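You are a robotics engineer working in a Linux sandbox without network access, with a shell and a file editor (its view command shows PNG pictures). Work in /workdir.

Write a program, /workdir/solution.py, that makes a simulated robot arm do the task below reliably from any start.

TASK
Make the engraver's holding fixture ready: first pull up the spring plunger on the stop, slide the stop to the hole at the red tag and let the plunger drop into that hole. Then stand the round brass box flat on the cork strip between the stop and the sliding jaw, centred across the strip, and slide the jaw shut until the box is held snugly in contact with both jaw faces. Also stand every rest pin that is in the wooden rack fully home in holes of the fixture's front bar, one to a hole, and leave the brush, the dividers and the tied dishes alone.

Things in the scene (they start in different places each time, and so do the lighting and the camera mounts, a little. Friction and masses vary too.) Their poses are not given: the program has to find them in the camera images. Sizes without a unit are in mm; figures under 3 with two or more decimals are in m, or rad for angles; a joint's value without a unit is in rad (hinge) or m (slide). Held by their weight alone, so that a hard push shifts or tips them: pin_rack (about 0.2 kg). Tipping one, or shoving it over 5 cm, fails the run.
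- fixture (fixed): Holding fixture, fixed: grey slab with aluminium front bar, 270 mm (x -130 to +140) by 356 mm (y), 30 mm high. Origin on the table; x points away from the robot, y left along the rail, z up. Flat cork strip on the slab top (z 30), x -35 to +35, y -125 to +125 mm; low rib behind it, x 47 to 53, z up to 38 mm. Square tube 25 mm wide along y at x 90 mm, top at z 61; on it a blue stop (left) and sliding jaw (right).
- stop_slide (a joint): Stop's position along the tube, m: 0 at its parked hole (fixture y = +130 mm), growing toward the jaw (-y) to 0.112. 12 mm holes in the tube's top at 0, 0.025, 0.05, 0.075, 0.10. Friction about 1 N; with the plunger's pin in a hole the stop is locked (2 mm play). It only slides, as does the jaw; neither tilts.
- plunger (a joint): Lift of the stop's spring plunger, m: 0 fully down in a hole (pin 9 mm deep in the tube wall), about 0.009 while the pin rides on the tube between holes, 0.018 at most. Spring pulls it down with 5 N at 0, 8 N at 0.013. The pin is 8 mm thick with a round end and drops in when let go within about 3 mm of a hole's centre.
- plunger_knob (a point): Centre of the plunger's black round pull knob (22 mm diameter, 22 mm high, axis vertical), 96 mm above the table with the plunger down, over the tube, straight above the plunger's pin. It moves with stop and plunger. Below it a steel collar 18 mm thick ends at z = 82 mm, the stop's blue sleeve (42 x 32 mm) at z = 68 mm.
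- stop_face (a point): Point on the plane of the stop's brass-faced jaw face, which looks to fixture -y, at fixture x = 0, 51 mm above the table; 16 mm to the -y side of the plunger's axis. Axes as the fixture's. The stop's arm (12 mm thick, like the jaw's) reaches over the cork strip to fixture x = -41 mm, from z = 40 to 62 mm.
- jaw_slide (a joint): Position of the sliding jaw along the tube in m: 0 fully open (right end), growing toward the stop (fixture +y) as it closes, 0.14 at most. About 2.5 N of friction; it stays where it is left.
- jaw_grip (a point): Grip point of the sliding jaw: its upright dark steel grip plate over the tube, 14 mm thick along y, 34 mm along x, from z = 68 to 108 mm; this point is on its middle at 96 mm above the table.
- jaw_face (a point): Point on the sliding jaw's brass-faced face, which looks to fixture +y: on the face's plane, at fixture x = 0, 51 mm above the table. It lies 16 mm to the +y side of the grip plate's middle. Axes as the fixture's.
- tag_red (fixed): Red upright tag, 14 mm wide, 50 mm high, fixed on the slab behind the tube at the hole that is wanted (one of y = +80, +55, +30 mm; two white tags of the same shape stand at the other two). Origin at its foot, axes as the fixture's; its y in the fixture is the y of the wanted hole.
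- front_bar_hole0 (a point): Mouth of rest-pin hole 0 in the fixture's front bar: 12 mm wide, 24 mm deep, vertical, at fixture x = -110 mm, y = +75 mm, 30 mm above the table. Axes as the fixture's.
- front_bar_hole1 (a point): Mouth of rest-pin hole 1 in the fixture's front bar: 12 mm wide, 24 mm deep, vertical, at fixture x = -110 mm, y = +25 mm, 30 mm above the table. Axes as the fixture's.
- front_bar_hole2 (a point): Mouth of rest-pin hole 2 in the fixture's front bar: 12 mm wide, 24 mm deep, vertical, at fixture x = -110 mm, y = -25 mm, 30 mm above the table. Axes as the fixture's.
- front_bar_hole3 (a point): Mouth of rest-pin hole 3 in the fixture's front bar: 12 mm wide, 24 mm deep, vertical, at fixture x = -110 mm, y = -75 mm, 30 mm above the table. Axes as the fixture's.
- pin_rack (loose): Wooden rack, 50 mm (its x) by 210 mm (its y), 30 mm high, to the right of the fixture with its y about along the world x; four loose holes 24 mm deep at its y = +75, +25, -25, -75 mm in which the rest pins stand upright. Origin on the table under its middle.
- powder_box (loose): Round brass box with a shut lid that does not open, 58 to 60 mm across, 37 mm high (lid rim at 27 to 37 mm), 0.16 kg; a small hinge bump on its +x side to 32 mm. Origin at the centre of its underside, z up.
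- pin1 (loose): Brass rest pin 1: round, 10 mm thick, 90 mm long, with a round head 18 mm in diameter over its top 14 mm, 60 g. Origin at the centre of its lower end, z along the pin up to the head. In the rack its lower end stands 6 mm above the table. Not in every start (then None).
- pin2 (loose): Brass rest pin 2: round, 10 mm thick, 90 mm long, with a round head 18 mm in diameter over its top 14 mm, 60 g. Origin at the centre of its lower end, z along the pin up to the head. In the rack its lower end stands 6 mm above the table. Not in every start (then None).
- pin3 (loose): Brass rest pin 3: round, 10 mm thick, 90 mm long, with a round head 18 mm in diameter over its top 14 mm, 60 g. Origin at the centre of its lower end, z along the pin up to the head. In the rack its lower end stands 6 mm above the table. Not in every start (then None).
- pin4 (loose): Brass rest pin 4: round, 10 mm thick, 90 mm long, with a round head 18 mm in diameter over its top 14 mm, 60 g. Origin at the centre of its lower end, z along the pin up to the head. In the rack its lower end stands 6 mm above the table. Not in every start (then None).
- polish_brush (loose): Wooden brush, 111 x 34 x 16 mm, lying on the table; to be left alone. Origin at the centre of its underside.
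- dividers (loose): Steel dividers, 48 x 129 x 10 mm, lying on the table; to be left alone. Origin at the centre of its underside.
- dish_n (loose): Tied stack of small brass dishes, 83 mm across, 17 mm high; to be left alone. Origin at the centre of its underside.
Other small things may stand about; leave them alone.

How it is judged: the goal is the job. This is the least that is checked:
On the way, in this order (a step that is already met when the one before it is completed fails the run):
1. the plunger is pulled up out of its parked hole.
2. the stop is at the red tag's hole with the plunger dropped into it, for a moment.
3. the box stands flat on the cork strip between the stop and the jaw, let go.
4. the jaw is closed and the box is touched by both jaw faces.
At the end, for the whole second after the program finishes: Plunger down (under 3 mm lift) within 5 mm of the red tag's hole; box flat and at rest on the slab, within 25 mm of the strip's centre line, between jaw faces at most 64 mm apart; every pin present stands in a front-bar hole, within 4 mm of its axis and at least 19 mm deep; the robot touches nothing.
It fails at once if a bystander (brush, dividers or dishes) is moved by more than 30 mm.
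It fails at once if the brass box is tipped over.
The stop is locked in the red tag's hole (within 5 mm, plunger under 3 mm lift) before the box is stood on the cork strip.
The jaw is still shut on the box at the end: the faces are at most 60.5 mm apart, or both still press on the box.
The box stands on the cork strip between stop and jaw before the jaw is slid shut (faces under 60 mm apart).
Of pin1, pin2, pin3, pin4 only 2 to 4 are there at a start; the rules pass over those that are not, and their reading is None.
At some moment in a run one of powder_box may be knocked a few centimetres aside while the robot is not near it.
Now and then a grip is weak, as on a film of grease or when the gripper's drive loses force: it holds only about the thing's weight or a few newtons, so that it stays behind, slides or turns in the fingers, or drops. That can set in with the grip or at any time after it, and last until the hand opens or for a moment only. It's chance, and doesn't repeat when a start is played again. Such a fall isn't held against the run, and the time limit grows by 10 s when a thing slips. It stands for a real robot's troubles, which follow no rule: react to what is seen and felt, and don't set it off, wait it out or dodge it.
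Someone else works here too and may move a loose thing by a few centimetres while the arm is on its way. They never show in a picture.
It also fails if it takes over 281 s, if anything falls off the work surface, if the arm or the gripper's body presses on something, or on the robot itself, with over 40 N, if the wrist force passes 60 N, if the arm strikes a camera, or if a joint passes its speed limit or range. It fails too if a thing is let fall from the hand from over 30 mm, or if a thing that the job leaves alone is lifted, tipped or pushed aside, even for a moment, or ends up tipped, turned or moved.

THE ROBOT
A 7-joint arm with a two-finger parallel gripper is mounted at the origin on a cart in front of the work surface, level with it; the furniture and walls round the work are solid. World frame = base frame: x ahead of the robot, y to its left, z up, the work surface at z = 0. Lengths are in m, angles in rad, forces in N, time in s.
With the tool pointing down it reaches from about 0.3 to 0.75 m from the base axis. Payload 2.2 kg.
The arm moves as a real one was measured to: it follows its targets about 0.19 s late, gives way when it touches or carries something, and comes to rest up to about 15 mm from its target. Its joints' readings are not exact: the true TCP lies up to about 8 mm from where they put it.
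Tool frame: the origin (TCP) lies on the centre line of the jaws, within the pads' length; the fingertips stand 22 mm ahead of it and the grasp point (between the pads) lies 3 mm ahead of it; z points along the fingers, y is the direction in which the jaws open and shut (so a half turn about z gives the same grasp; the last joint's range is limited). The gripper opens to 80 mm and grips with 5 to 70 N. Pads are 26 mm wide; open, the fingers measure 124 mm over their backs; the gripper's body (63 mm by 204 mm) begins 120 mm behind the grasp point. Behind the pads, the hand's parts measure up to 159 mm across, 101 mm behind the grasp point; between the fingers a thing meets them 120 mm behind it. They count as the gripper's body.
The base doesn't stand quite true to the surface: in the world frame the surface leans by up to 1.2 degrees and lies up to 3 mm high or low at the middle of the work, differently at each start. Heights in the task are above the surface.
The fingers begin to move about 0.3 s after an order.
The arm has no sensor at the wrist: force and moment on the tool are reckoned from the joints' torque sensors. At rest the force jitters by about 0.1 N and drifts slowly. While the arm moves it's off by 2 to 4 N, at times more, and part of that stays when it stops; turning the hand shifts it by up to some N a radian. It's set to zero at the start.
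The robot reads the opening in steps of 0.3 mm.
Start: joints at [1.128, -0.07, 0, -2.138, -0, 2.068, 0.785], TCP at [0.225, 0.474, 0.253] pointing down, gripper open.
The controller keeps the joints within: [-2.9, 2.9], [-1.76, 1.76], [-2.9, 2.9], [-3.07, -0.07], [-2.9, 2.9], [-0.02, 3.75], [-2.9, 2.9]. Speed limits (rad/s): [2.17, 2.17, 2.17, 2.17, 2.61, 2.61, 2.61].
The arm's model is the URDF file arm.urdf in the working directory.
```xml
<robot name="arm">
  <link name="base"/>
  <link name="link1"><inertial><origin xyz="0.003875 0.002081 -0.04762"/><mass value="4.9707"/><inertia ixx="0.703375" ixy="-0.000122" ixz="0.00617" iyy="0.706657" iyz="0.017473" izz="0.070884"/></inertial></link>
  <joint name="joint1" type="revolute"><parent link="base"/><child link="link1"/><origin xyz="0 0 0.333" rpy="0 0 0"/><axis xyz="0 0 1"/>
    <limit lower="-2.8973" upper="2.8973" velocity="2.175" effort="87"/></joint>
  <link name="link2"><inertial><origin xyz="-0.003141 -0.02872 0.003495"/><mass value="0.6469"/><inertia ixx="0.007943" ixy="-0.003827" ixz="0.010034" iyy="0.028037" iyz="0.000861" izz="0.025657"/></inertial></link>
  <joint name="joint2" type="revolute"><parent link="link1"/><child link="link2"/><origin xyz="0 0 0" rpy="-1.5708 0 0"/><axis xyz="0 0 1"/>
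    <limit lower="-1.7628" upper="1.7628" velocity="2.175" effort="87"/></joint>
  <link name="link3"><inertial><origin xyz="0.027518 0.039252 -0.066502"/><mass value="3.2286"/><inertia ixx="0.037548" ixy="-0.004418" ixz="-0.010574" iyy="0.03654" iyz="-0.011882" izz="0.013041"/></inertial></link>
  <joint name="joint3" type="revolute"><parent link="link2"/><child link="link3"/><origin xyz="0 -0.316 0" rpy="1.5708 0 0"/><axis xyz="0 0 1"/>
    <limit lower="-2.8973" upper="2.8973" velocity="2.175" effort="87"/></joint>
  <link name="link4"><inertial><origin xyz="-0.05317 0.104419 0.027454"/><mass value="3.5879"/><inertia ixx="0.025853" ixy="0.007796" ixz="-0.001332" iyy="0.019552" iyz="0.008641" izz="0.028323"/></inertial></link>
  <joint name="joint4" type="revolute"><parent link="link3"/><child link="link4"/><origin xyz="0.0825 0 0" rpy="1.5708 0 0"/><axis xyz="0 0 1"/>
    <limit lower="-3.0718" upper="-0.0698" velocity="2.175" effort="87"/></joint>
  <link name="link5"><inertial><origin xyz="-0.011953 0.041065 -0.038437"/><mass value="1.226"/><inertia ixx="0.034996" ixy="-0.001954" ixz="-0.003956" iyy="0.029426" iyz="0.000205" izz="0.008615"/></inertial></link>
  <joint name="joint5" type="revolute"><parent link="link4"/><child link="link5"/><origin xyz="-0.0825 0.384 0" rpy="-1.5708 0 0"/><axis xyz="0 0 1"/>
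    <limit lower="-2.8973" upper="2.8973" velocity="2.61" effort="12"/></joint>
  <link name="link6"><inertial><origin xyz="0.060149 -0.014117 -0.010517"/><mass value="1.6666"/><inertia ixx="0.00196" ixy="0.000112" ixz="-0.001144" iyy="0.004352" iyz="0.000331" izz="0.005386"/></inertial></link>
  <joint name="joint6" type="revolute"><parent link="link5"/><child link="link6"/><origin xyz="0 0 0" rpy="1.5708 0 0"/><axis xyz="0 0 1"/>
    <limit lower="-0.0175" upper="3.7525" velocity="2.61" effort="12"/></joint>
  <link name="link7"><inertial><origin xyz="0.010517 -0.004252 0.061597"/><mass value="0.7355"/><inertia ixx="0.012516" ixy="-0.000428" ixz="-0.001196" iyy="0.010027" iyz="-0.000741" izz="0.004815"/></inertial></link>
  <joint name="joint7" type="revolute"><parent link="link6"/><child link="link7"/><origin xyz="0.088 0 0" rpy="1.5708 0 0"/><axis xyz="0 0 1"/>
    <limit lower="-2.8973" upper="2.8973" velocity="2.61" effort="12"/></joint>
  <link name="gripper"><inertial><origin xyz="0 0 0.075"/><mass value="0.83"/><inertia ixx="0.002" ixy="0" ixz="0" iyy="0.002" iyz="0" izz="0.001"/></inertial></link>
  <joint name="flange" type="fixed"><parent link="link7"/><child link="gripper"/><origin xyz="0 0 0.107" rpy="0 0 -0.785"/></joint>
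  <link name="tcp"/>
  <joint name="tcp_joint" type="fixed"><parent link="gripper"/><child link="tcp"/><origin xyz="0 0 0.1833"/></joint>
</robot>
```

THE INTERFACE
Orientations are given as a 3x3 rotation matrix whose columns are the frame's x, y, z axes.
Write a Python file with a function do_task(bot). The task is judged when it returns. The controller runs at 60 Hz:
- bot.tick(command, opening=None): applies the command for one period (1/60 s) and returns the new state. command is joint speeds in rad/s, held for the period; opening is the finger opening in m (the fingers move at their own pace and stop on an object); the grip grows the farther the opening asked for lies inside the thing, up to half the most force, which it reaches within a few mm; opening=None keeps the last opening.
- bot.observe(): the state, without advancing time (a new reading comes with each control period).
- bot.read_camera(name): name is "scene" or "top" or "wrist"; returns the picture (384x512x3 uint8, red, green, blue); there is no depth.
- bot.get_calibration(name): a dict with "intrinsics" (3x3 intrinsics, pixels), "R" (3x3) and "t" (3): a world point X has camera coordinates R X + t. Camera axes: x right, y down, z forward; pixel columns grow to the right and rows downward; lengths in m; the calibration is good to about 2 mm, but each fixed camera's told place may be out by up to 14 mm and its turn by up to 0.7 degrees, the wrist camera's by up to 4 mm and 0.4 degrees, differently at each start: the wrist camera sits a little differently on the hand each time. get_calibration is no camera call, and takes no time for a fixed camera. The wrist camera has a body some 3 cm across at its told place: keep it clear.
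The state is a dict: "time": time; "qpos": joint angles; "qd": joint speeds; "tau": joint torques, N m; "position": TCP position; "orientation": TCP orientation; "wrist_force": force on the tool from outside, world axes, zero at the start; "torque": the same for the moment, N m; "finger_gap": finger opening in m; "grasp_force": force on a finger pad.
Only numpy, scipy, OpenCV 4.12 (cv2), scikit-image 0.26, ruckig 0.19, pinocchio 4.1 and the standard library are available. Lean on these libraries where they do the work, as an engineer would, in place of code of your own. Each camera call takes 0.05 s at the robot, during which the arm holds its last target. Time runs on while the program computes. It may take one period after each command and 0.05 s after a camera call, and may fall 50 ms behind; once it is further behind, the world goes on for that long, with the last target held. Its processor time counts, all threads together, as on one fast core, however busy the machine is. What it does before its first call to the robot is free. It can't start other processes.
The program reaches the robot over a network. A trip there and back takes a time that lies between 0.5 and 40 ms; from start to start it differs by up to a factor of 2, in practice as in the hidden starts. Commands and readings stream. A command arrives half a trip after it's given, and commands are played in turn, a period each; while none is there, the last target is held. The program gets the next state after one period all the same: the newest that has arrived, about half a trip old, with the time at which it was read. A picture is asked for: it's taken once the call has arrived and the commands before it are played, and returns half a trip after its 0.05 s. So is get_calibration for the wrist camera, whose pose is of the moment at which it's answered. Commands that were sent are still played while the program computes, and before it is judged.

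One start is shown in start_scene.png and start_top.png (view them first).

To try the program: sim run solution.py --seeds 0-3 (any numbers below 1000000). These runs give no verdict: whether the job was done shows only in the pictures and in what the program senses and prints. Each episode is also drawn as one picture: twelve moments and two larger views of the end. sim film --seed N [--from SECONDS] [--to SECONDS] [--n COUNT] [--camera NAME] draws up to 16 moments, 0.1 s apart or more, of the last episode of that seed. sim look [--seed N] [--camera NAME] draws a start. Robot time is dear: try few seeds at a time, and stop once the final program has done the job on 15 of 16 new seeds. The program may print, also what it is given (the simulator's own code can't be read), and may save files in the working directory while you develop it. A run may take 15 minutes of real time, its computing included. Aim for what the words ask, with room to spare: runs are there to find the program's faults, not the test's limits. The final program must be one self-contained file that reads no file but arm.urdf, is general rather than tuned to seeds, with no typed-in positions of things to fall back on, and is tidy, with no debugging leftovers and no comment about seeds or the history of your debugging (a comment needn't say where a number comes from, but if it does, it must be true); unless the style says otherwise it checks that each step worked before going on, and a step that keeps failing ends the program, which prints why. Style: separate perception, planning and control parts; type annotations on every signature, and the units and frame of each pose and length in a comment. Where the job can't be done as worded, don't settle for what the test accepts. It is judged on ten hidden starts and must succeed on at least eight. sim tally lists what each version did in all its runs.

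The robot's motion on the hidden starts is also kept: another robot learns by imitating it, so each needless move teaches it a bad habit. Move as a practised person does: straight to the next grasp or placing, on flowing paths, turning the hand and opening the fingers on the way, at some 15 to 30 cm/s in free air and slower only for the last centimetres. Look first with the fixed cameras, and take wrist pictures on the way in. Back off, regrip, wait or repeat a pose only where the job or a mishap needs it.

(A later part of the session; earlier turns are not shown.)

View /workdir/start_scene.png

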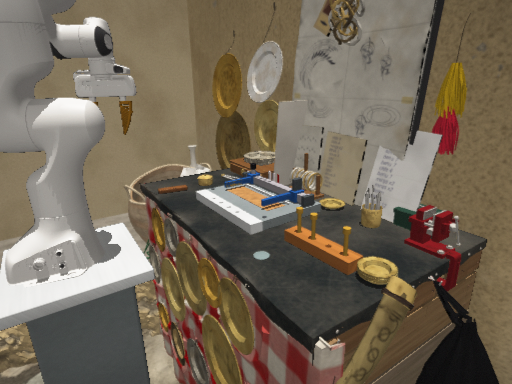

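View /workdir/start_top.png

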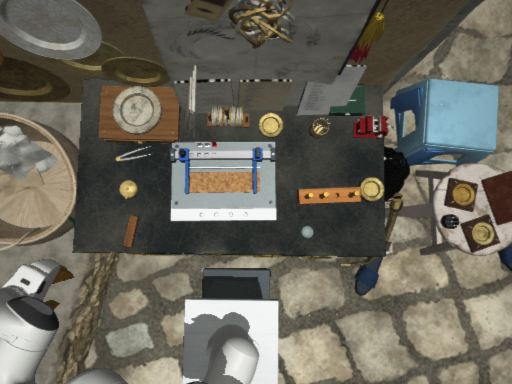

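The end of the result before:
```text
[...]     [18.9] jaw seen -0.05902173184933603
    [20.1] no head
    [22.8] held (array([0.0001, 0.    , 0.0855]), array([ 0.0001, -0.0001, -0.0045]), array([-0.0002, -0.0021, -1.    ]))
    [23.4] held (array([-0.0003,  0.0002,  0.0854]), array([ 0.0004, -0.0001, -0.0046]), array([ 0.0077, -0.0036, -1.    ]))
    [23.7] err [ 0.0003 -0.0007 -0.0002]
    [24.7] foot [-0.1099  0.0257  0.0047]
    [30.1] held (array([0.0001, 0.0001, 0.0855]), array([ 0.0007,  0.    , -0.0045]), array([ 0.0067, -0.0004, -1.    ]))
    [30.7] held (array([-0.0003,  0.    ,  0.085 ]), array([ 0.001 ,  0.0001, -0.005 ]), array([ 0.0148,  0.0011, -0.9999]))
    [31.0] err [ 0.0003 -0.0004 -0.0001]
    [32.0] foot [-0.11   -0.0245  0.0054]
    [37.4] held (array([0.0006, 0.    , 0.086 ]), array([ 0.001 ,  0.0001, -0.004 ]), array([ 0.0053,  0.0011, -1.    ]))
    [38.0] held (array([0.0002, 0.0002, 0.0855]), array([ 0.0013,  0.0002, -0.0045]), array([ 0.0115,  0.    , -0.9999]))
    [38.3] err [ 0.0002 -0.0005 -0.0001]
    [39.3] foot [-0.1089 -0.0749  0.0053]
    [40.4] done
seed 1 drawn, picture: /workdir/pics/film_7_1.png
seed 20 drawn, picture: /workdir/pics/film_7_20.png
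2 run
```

```bash
cd /workdir; python dev/replay.py r22194408 6 30 | tail -12; cp p.png m2.png; python dev/replay.py r22194935 19 32
```

View /workdir/m2.png

View /workdir/v0.png

View /workdir/p.png

View /workdir/pics/film_7_20.png

```text
#3 t=6.70 speed 0.077
      fit_fixture [550.8, -17.9, 3.1, -0.33, 1.26, -0.46] 62/87 5ms
      find_tag 0.08 0ms
      find_slider 0.07891012320369013 22/41 6ms
#4 t=7.90 speed 0.311
      search_box [515.6, 359.7, 1.8, -0.32, 1.26, 0.68] 3ms
      fit_box [516.5, 359.5, 1.7, -0.32, 1.26, 0.68] 42/46 6ms
      find_hinge 0.3784010206030207 1ms
#5 t=8.35 speed 0.161
      search_box [516.4, 362.5, 1.7, -0.32, 1.26, 0.68] 3ms
      fit_box [516.9, 361.9, 1.7, -0.32, 1.26, 0.68] 56/59 6ms
gave up: box
#0 t=0.10 speed 0.001
      search_fixture [540.0, -20.0, 0.0, 0.0, 0.0, 0.0] 49ms
      fit_fixture [537.2, -24.5, 0.0, 0.0, 0.0, -1.66] 314/336 9ms
      find_tag 0.03 0ms
      find_slider -0.12376515340846021 27/27 6ms
      search_box [506.0, 357.0, 0.0, 0.0, 0.0, 0.0] 21ms
      search_rack [515.0, -335.0, 0.0, 0.0, 0.0, 6.0] 36ms
      fit_rack [513.2, -338.1, 0.1, -0.0, -0.0, 7.95] 97/104 6ms
      hue_of 0.40382866980240634 10ms
      pins_shown [1. 0. 1. 1.] 0ms
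#1 t=2.31 speed 0.267
      search_fixture [547.5, -14.8, 0.0, 0.0, 0.0, -1.66] 17ms
      fit_fixture [549.6, -15.1, 3.5, -1.04, -0.66, -1.86] 156/183 12ms
      find_tag 0.03 0ms
      find_slider 0.12682655224248443 28/41 8ms
#2 t=2.76 speed 0.132
      fit_fixture [547.4, -12.1, 3.9, -1.07, -0.66, -1.46] 80/92 10ms
      find_tag 0.03 0ms
      find_slider 0.13033727466885114 24/54 7ms
#3 t=7.12 speed 0.078
      fit_fixture [545.6, -10.7, 3.6, -1.35, -0.5, -1.4] 70/106 9ms
      find_tag 0.03 0ms
      find_slider 0.028074242235786754 24/41 8ms
#4 t=8.54 speed 0.303
      search_box [500.6, 382.5, -6.1, -1.36, -0.48, 0.26] 3ms
      fit_box [496.5, 384.2, -6.2, -1.36, -0.48, 0.26] 43/46 6ms
      find_hinge 0.16173682497376352 1ms
#5 t=8.99 speed 0.196
      search_box [499.5, 387.3, -6.2, -1.36, -0.48, 0.26] 3ms
      fit_box [496.9, 384.9, -6.2, -1.36, -0.48, 0.26] 47/48 6ms
#6 t=12.39 speed 0.118
      fit_fixture [547.0, -15.5, 3.4, -1.41, -0.6, -1.51] 166/209 11ms
#7 t=15.16 speed 0.137
      fit_fixture [544.0, -17.5, 0.7, -1.41, -0.59, -1.52] 190/256 13ms
      find_slider -0.12333470130536157 21/21 7ms
#8 t=15.61 speed 0.065
      fit_fixture [544.1, -14.6, 2.1, -1.61, -0.56, -1.6] 91/139 9ms
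      find_slider -0.12470805075659239 27/27 7ms
jaw -0.061 -0.05450077808388024
#9 t=18.95 speed 0.065
      fit_fixture [544.9, -11.4, 3.7, -1.51, -0.46, -1.4] 72/127 10ms
      find_slider -0.05902173184933603 20/20 8ms
jaw seen -0.05902173184933603
#10 t=19.70 speed 0.292
      fit_fixture [544.3, -15.3, 1.7, -1.45, -0.59, -1.5] 137/201 12ms
      fit_rack None 26/27 7ms
      search_rack [526.1, -292.8, 8.7, -1.49, -0.47, 8.11] 32ms
      fit_rack None 18/36 8ms
#11 t=20.15 speed 0.177
      fit_fixture [542.5, -18.0, -0.8, -1.64, -0.38, -1.48] 126/172 11ms
      fit_rack [519.2, -328.5, 9.1, -1.67, -0.24, 8.04] 82/91 7ms
      hue_of 0.43755722744119374 1ms
      pins_shown [nan  0.  1.  1.] 0ms
      find_head None 12ms
no head
#12 t=22.87 speed 0.179
      fit_fixture [546.7, -15.9, 3.0, -1.11, -0.5, -1.61] 184/201 10ms
      fit_held_pin [0.1, -0.1, -4.5, 179.88, -0.0, -0.02] 20/31 7ms
held (array([0.0001, 0.    , 0.0855]), array([ 0.0001, -0.0001, -0.0045]), array([-0.0002, -0.0021, -1.    ]))
#13 t=23.47 speed 0.029
      fit_fixture [547.2, -14.7, 3.7, -0.97, -0.44, -1.59] 177/200 10ms
      fit_held_pin [0.4, -0.1, -4.6, 179.79, 0.0, 0.69] 25/30 7ms
held (array([-0.0003,  0.0002,  0.0854]), array([ 0.0004, -0.0001, -0.0046]), array([ 0.0077, -0.0036, -1.    ]))
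err [ 0.0003 -0.0007 -0.0002]
foot [-0.1099  0.0257  0.0047]
#14 t=26.75 speed 0.290
      fit_fixture [542.5, -18.8, -0.3, -1.31, -0.5, -1.72] 112/140 10ms
      fit_rack [519.0, -328.7, 9.0, -1.34, -0.39, 7.99] 98/104 6ms
      hue_of 0.4377060585457553 0ms
      pins_shown [0. 0. 1. 1.] 0ms
      find_head [521.0, -351.4, 105.5, -1.34, -0.39, 7.99] 10ms
#15 t=27.20 speed 0.116
      fit_fixture [540.6, -18.6, -2.1, -1.6, -0.52, -1.54] 74/83 9ms
      fit_rack [517.2, -329.6, 7.5, -1.64, -0.38, 7.96] 90/101 6ms
      hue_of 0.44571412439211233 0ms
      pins_shown [0. 0. 1. 1.] 0ms
      find_head [519.8, -351.6, 104.2, -1.64, -0.38, 7.96] 11ms
#16 t=30.16 speed 0.150
      fit_fixture [545.5, -14.9, 1.6, -1.08, -0.5, -1.65] 175/200 9ms
      fit_held_pin [0.7, 0.0, -4.5, 179.98, -0.0, 0.6] 24/31 6ms
held (array([0.0001, 0.0001, 0.0855]), array([ 0.0007,  0.    , -0.0045]), array([ 0.0067, -0.0004, -1.    ]))
#17 t=30.76 speed 0.026
      fit_fixture [546.4, -15.2, 2.8, -0.99, -0.45, -1.57] 166/205 11ms
      fit_held_pin [1.0, 0.1, -5.0, -179.93, -0.0, -1.33] 24/30 7ms
held (array([-0.0003,  0.    ,  0.085 ]), array([ 0.001 ,  0.0001, -0.005 ]), array([ 0.0148,  0.0011, -0.9999]))
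err [ 0.0003 -0.0004 -0.0001]
foot [-0.11   -0.0245  0.0054]
#18 t=34.02 speed 0.293
      fit_fixture [541.4, -18.3, -1.4, -1.53, -0.53, -1.59] 88/110 10ms
      fit_rack [518.0, -329.2, 7.9, -1.57, -0.4, 8.03] 98/104 7ms
      hue_of 0.4382134993412546 0ms
      pins_shown [0. 0. 0. 1.] 0ms
      find_head [527.0, -401.6, 105.9, -1.57, -0.4, 8.03] 12ms
#19 t=34.48 speed 0.116
      fit_fixture [540.4, -19.5, -1.7, -1.49, -0.45, -1.57] 49/50 7ms
      fit_rack [516.2, -329.9, 6.4, -1.52, -0.32, 7.92] 95/101 6ms
      hue_of 0.44433435953278705 0ms
      pins_shown [0. 0. 0. 1.] 0ms
      find_head [525.1, -401.8, 104.3, -1.52, -0.32, 7.92] 11ms
#20 t=37.42 speed 0.155
      fit_fixture [544.7, -16.7, 0.7, -1.26, -0.46, -1.54] 153/183 9ms
      fit_held_pin [1.0, 0.1, -4.0, -179.93, 0.0, -0.48] 23/30 6ms
held (array([0.0006, 0.    , 0.086 ]), array([ 0.001 ,  0.0001, -0.004 ]), array([ 0.0053,  0.0011, -1.    ]))
#21 t=38.02 speed 0.028
      fit_fixture [545.4, -15.6, 1.6, -1.03, -0.45, -1.57] 150/192 11ms
      fit_held_pin [1.3, 0.2, -4.5, -179.99, 0.0, -1.03] 23/31 8ms
held (array([0.0002, 0.0002, 0.0855]), array([ 0.0013,  0.0002, -0.0045]), array([ 0.0115,  0.    , -0.9999]))
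err [ 0.0002 -0.0005 -0.0001]
foot [-0.1089 -0.0749  0.0053]
#22 t=40.41 speed 0.003
done
```

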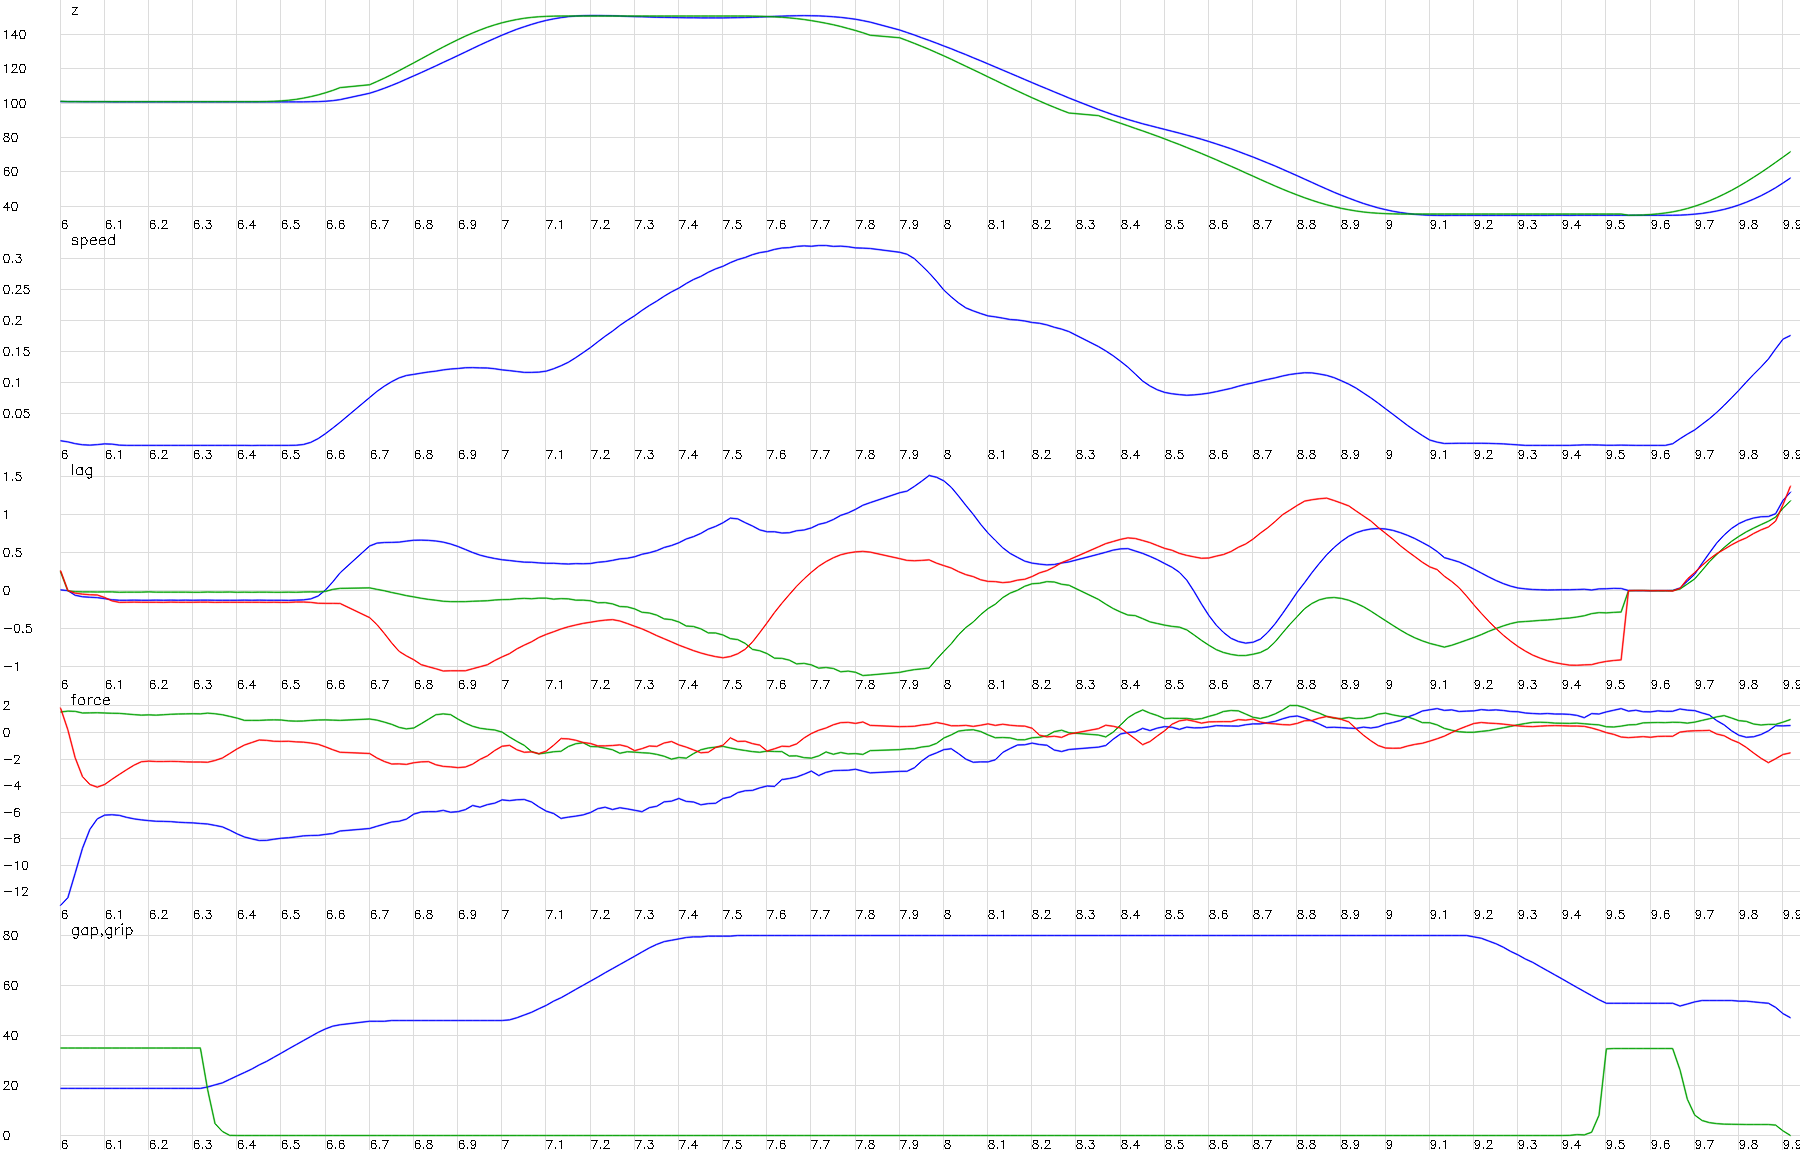

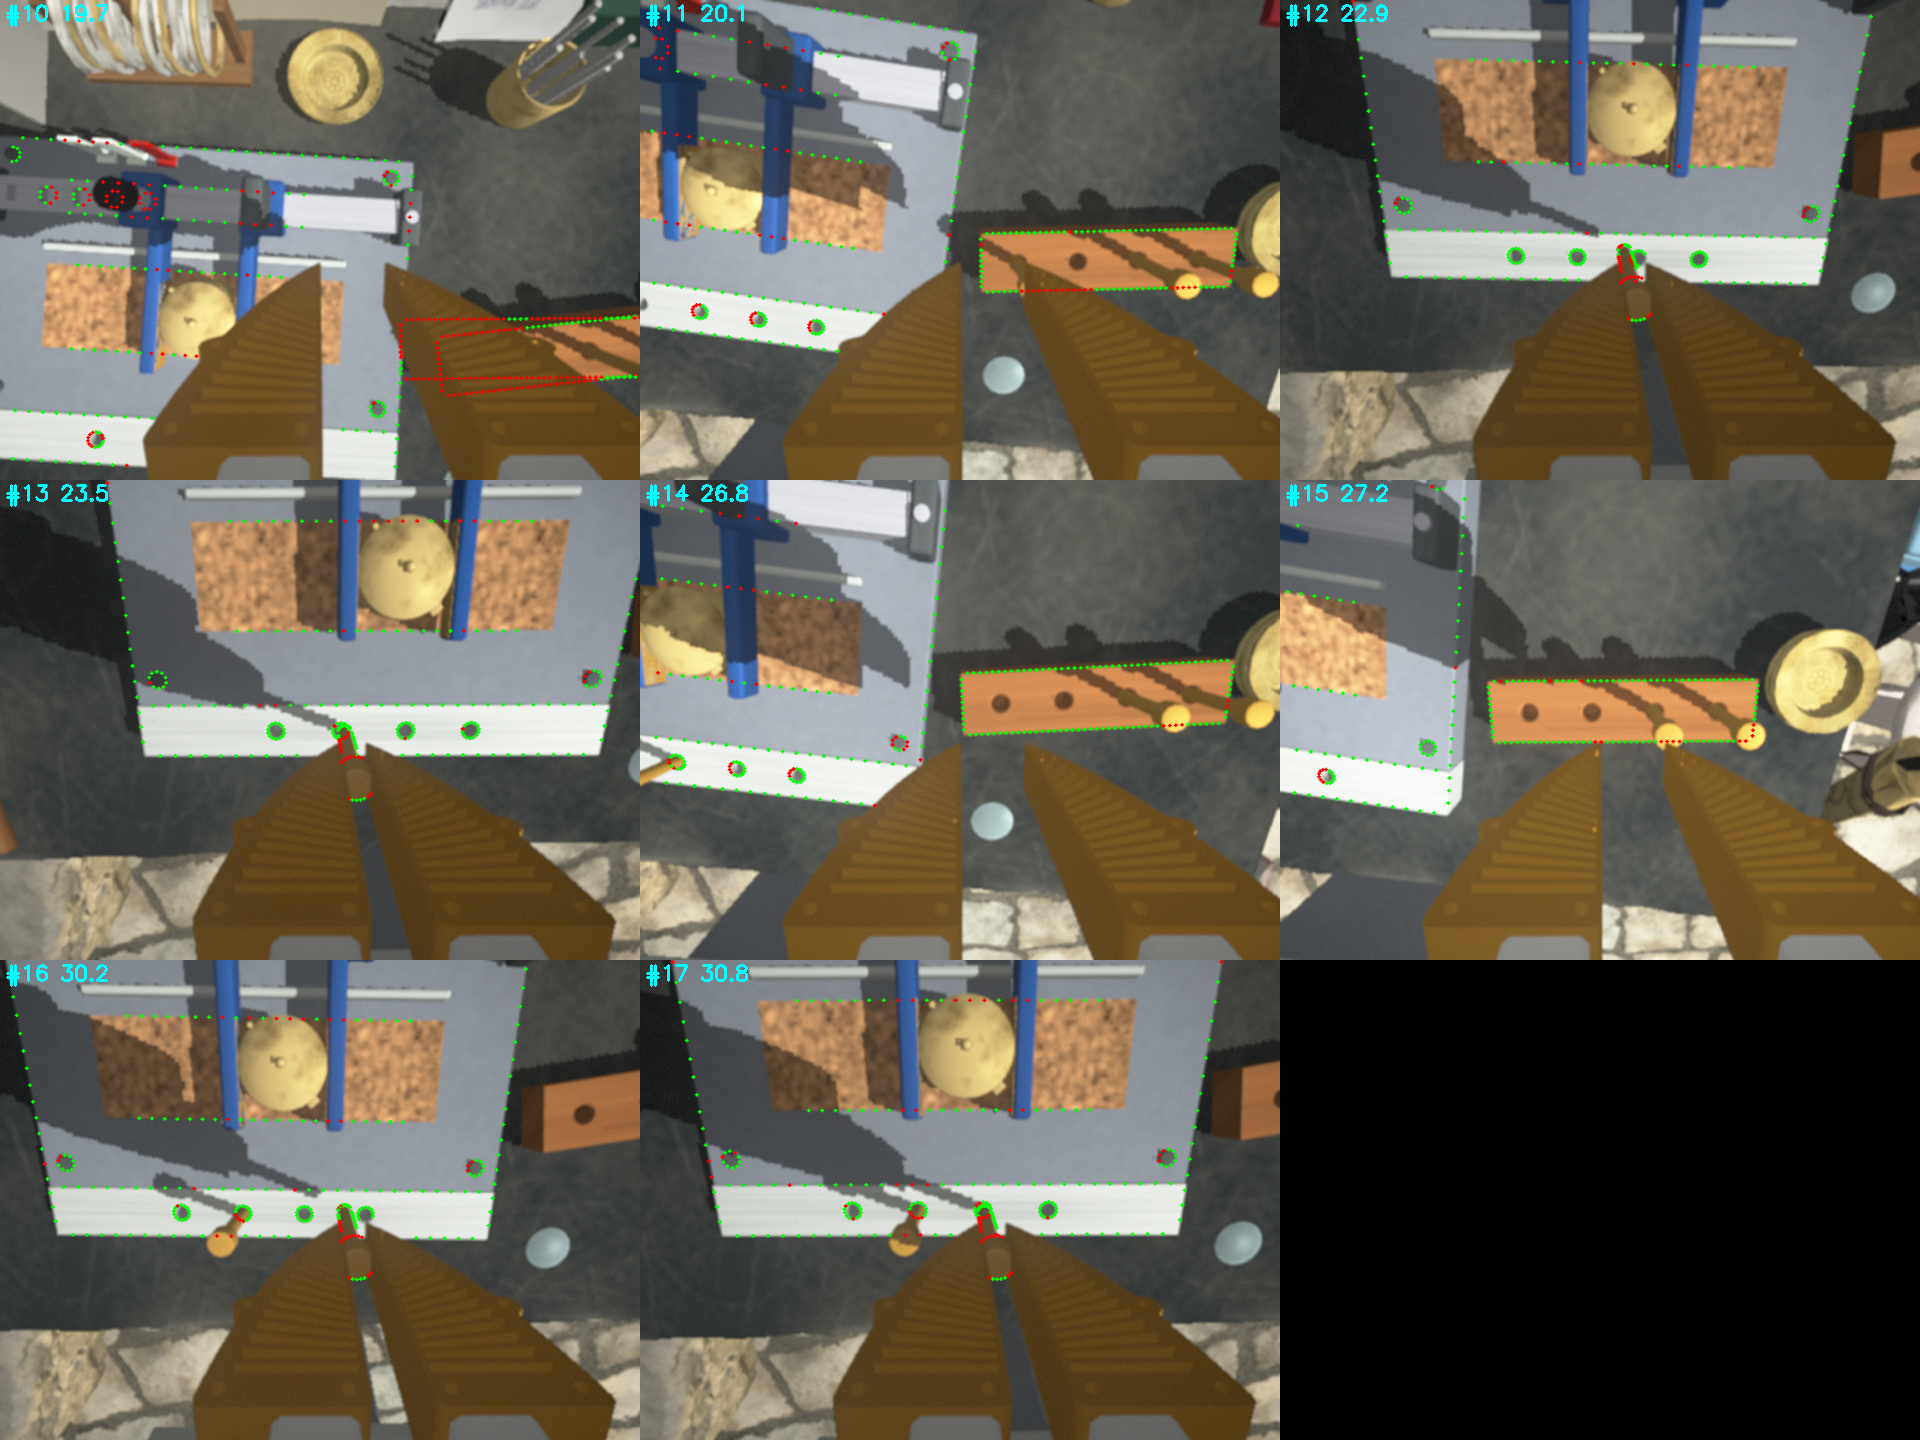

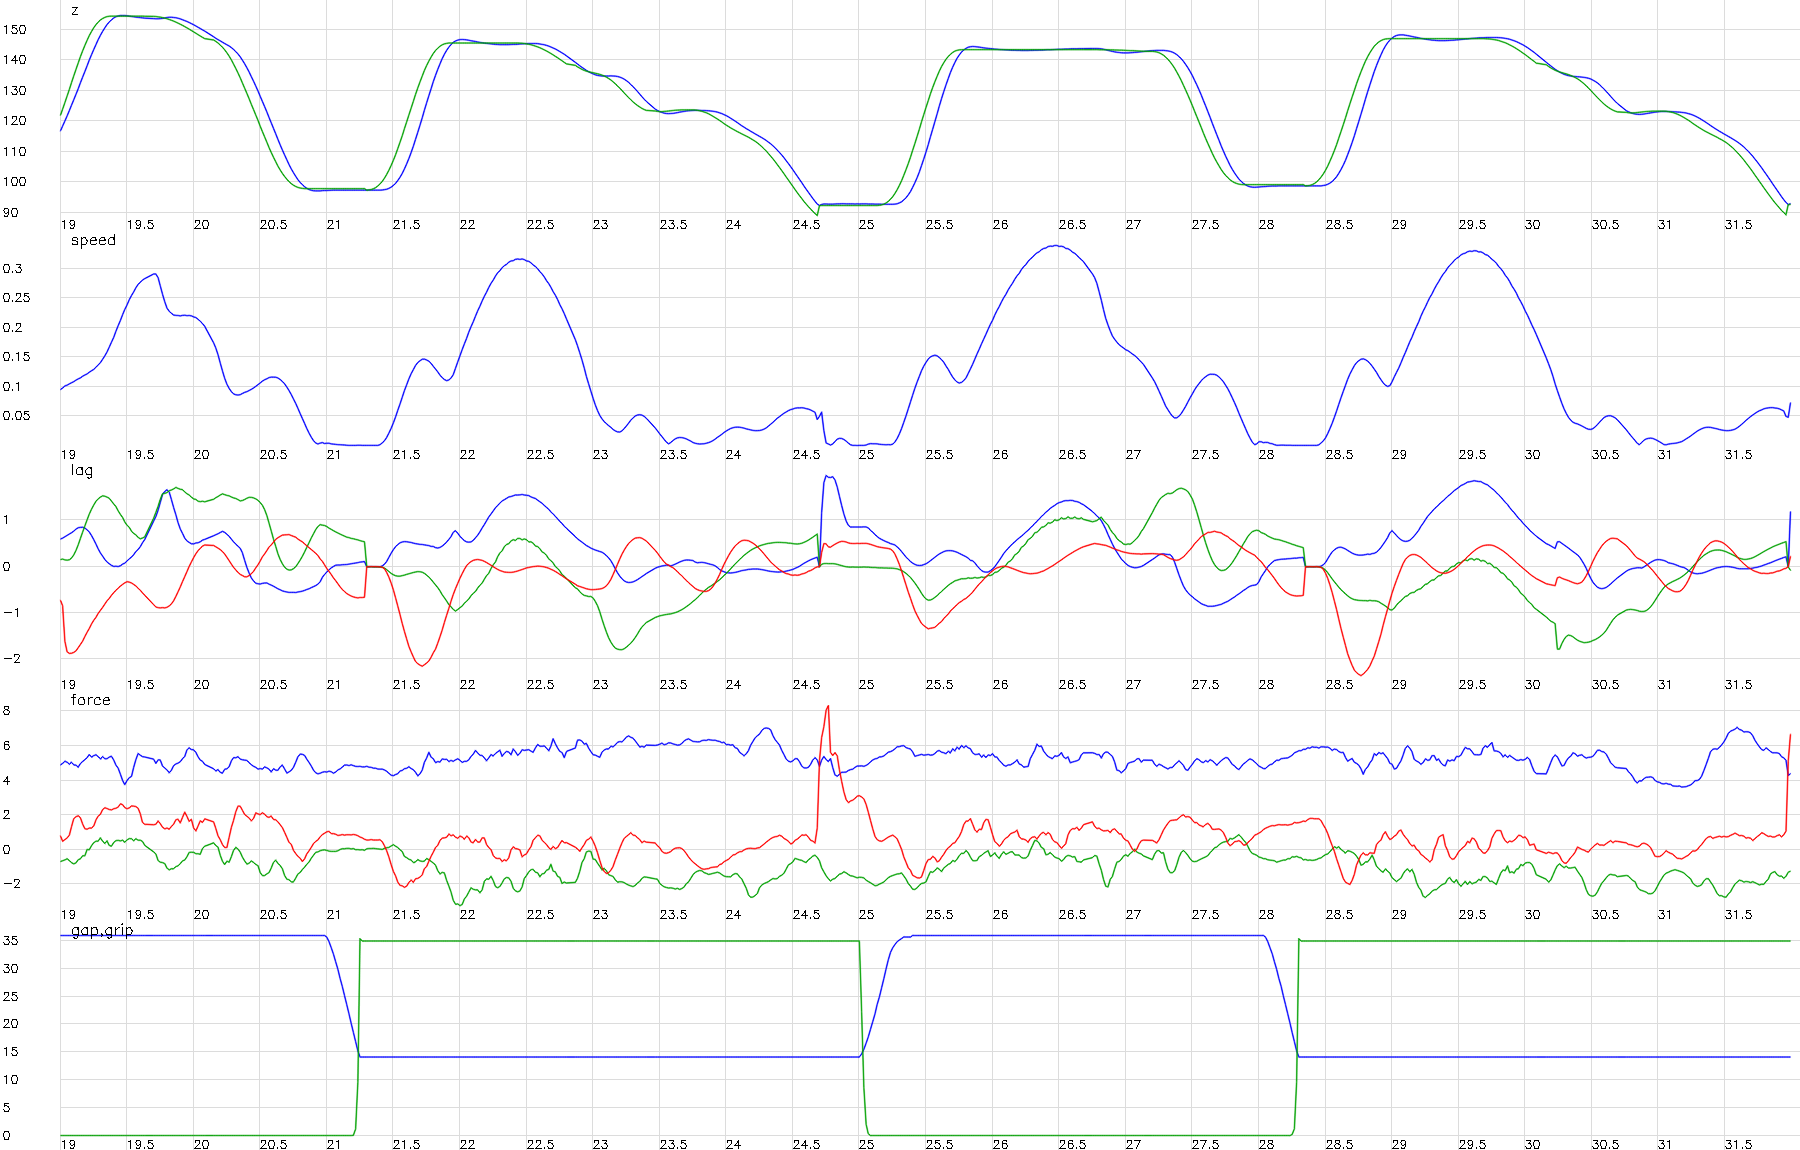

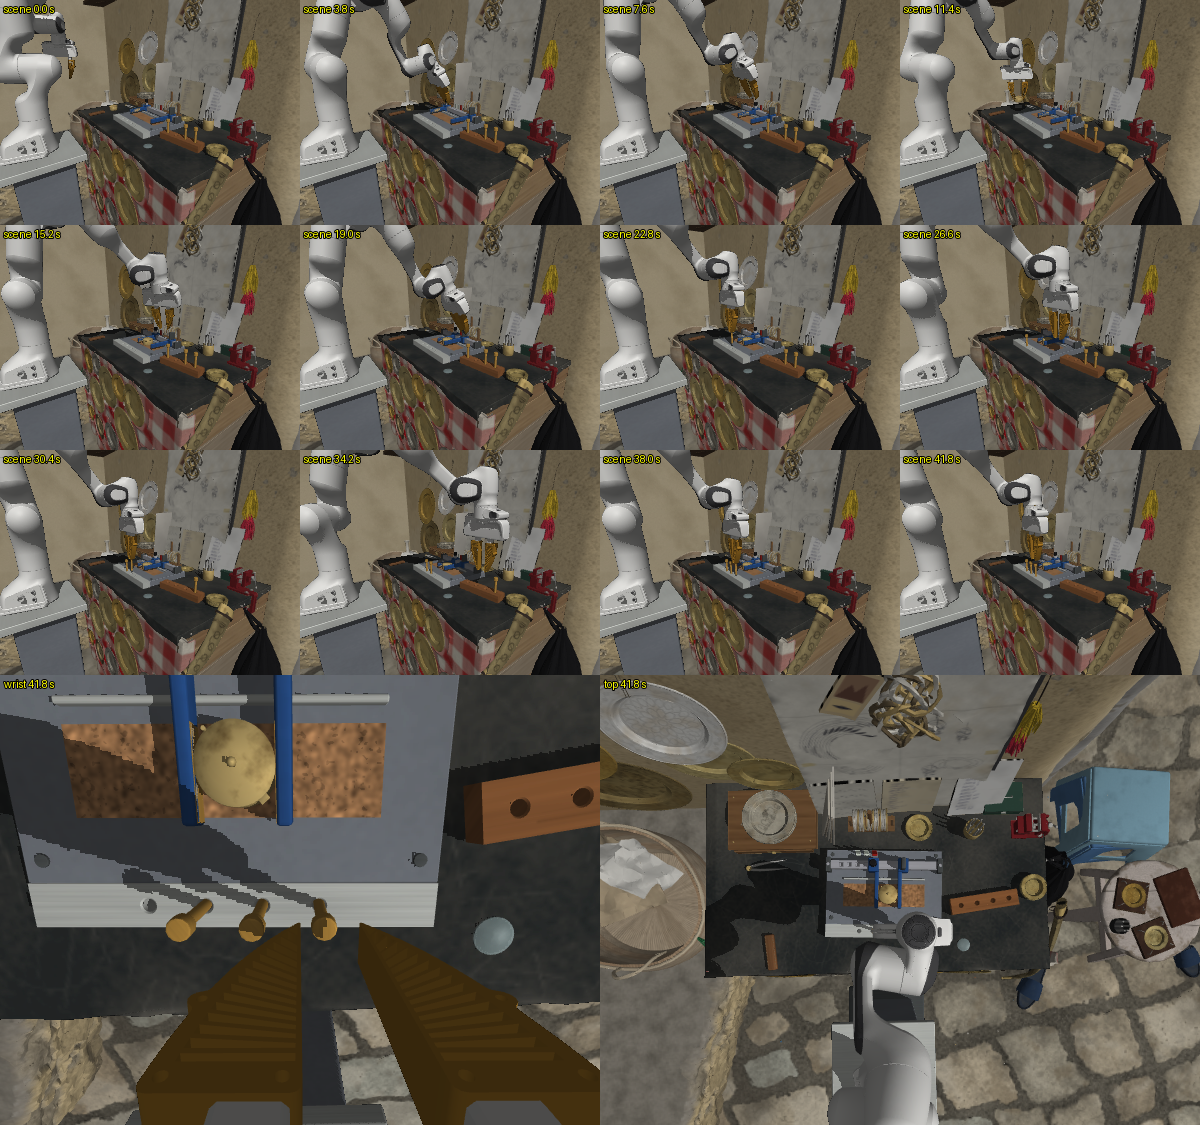

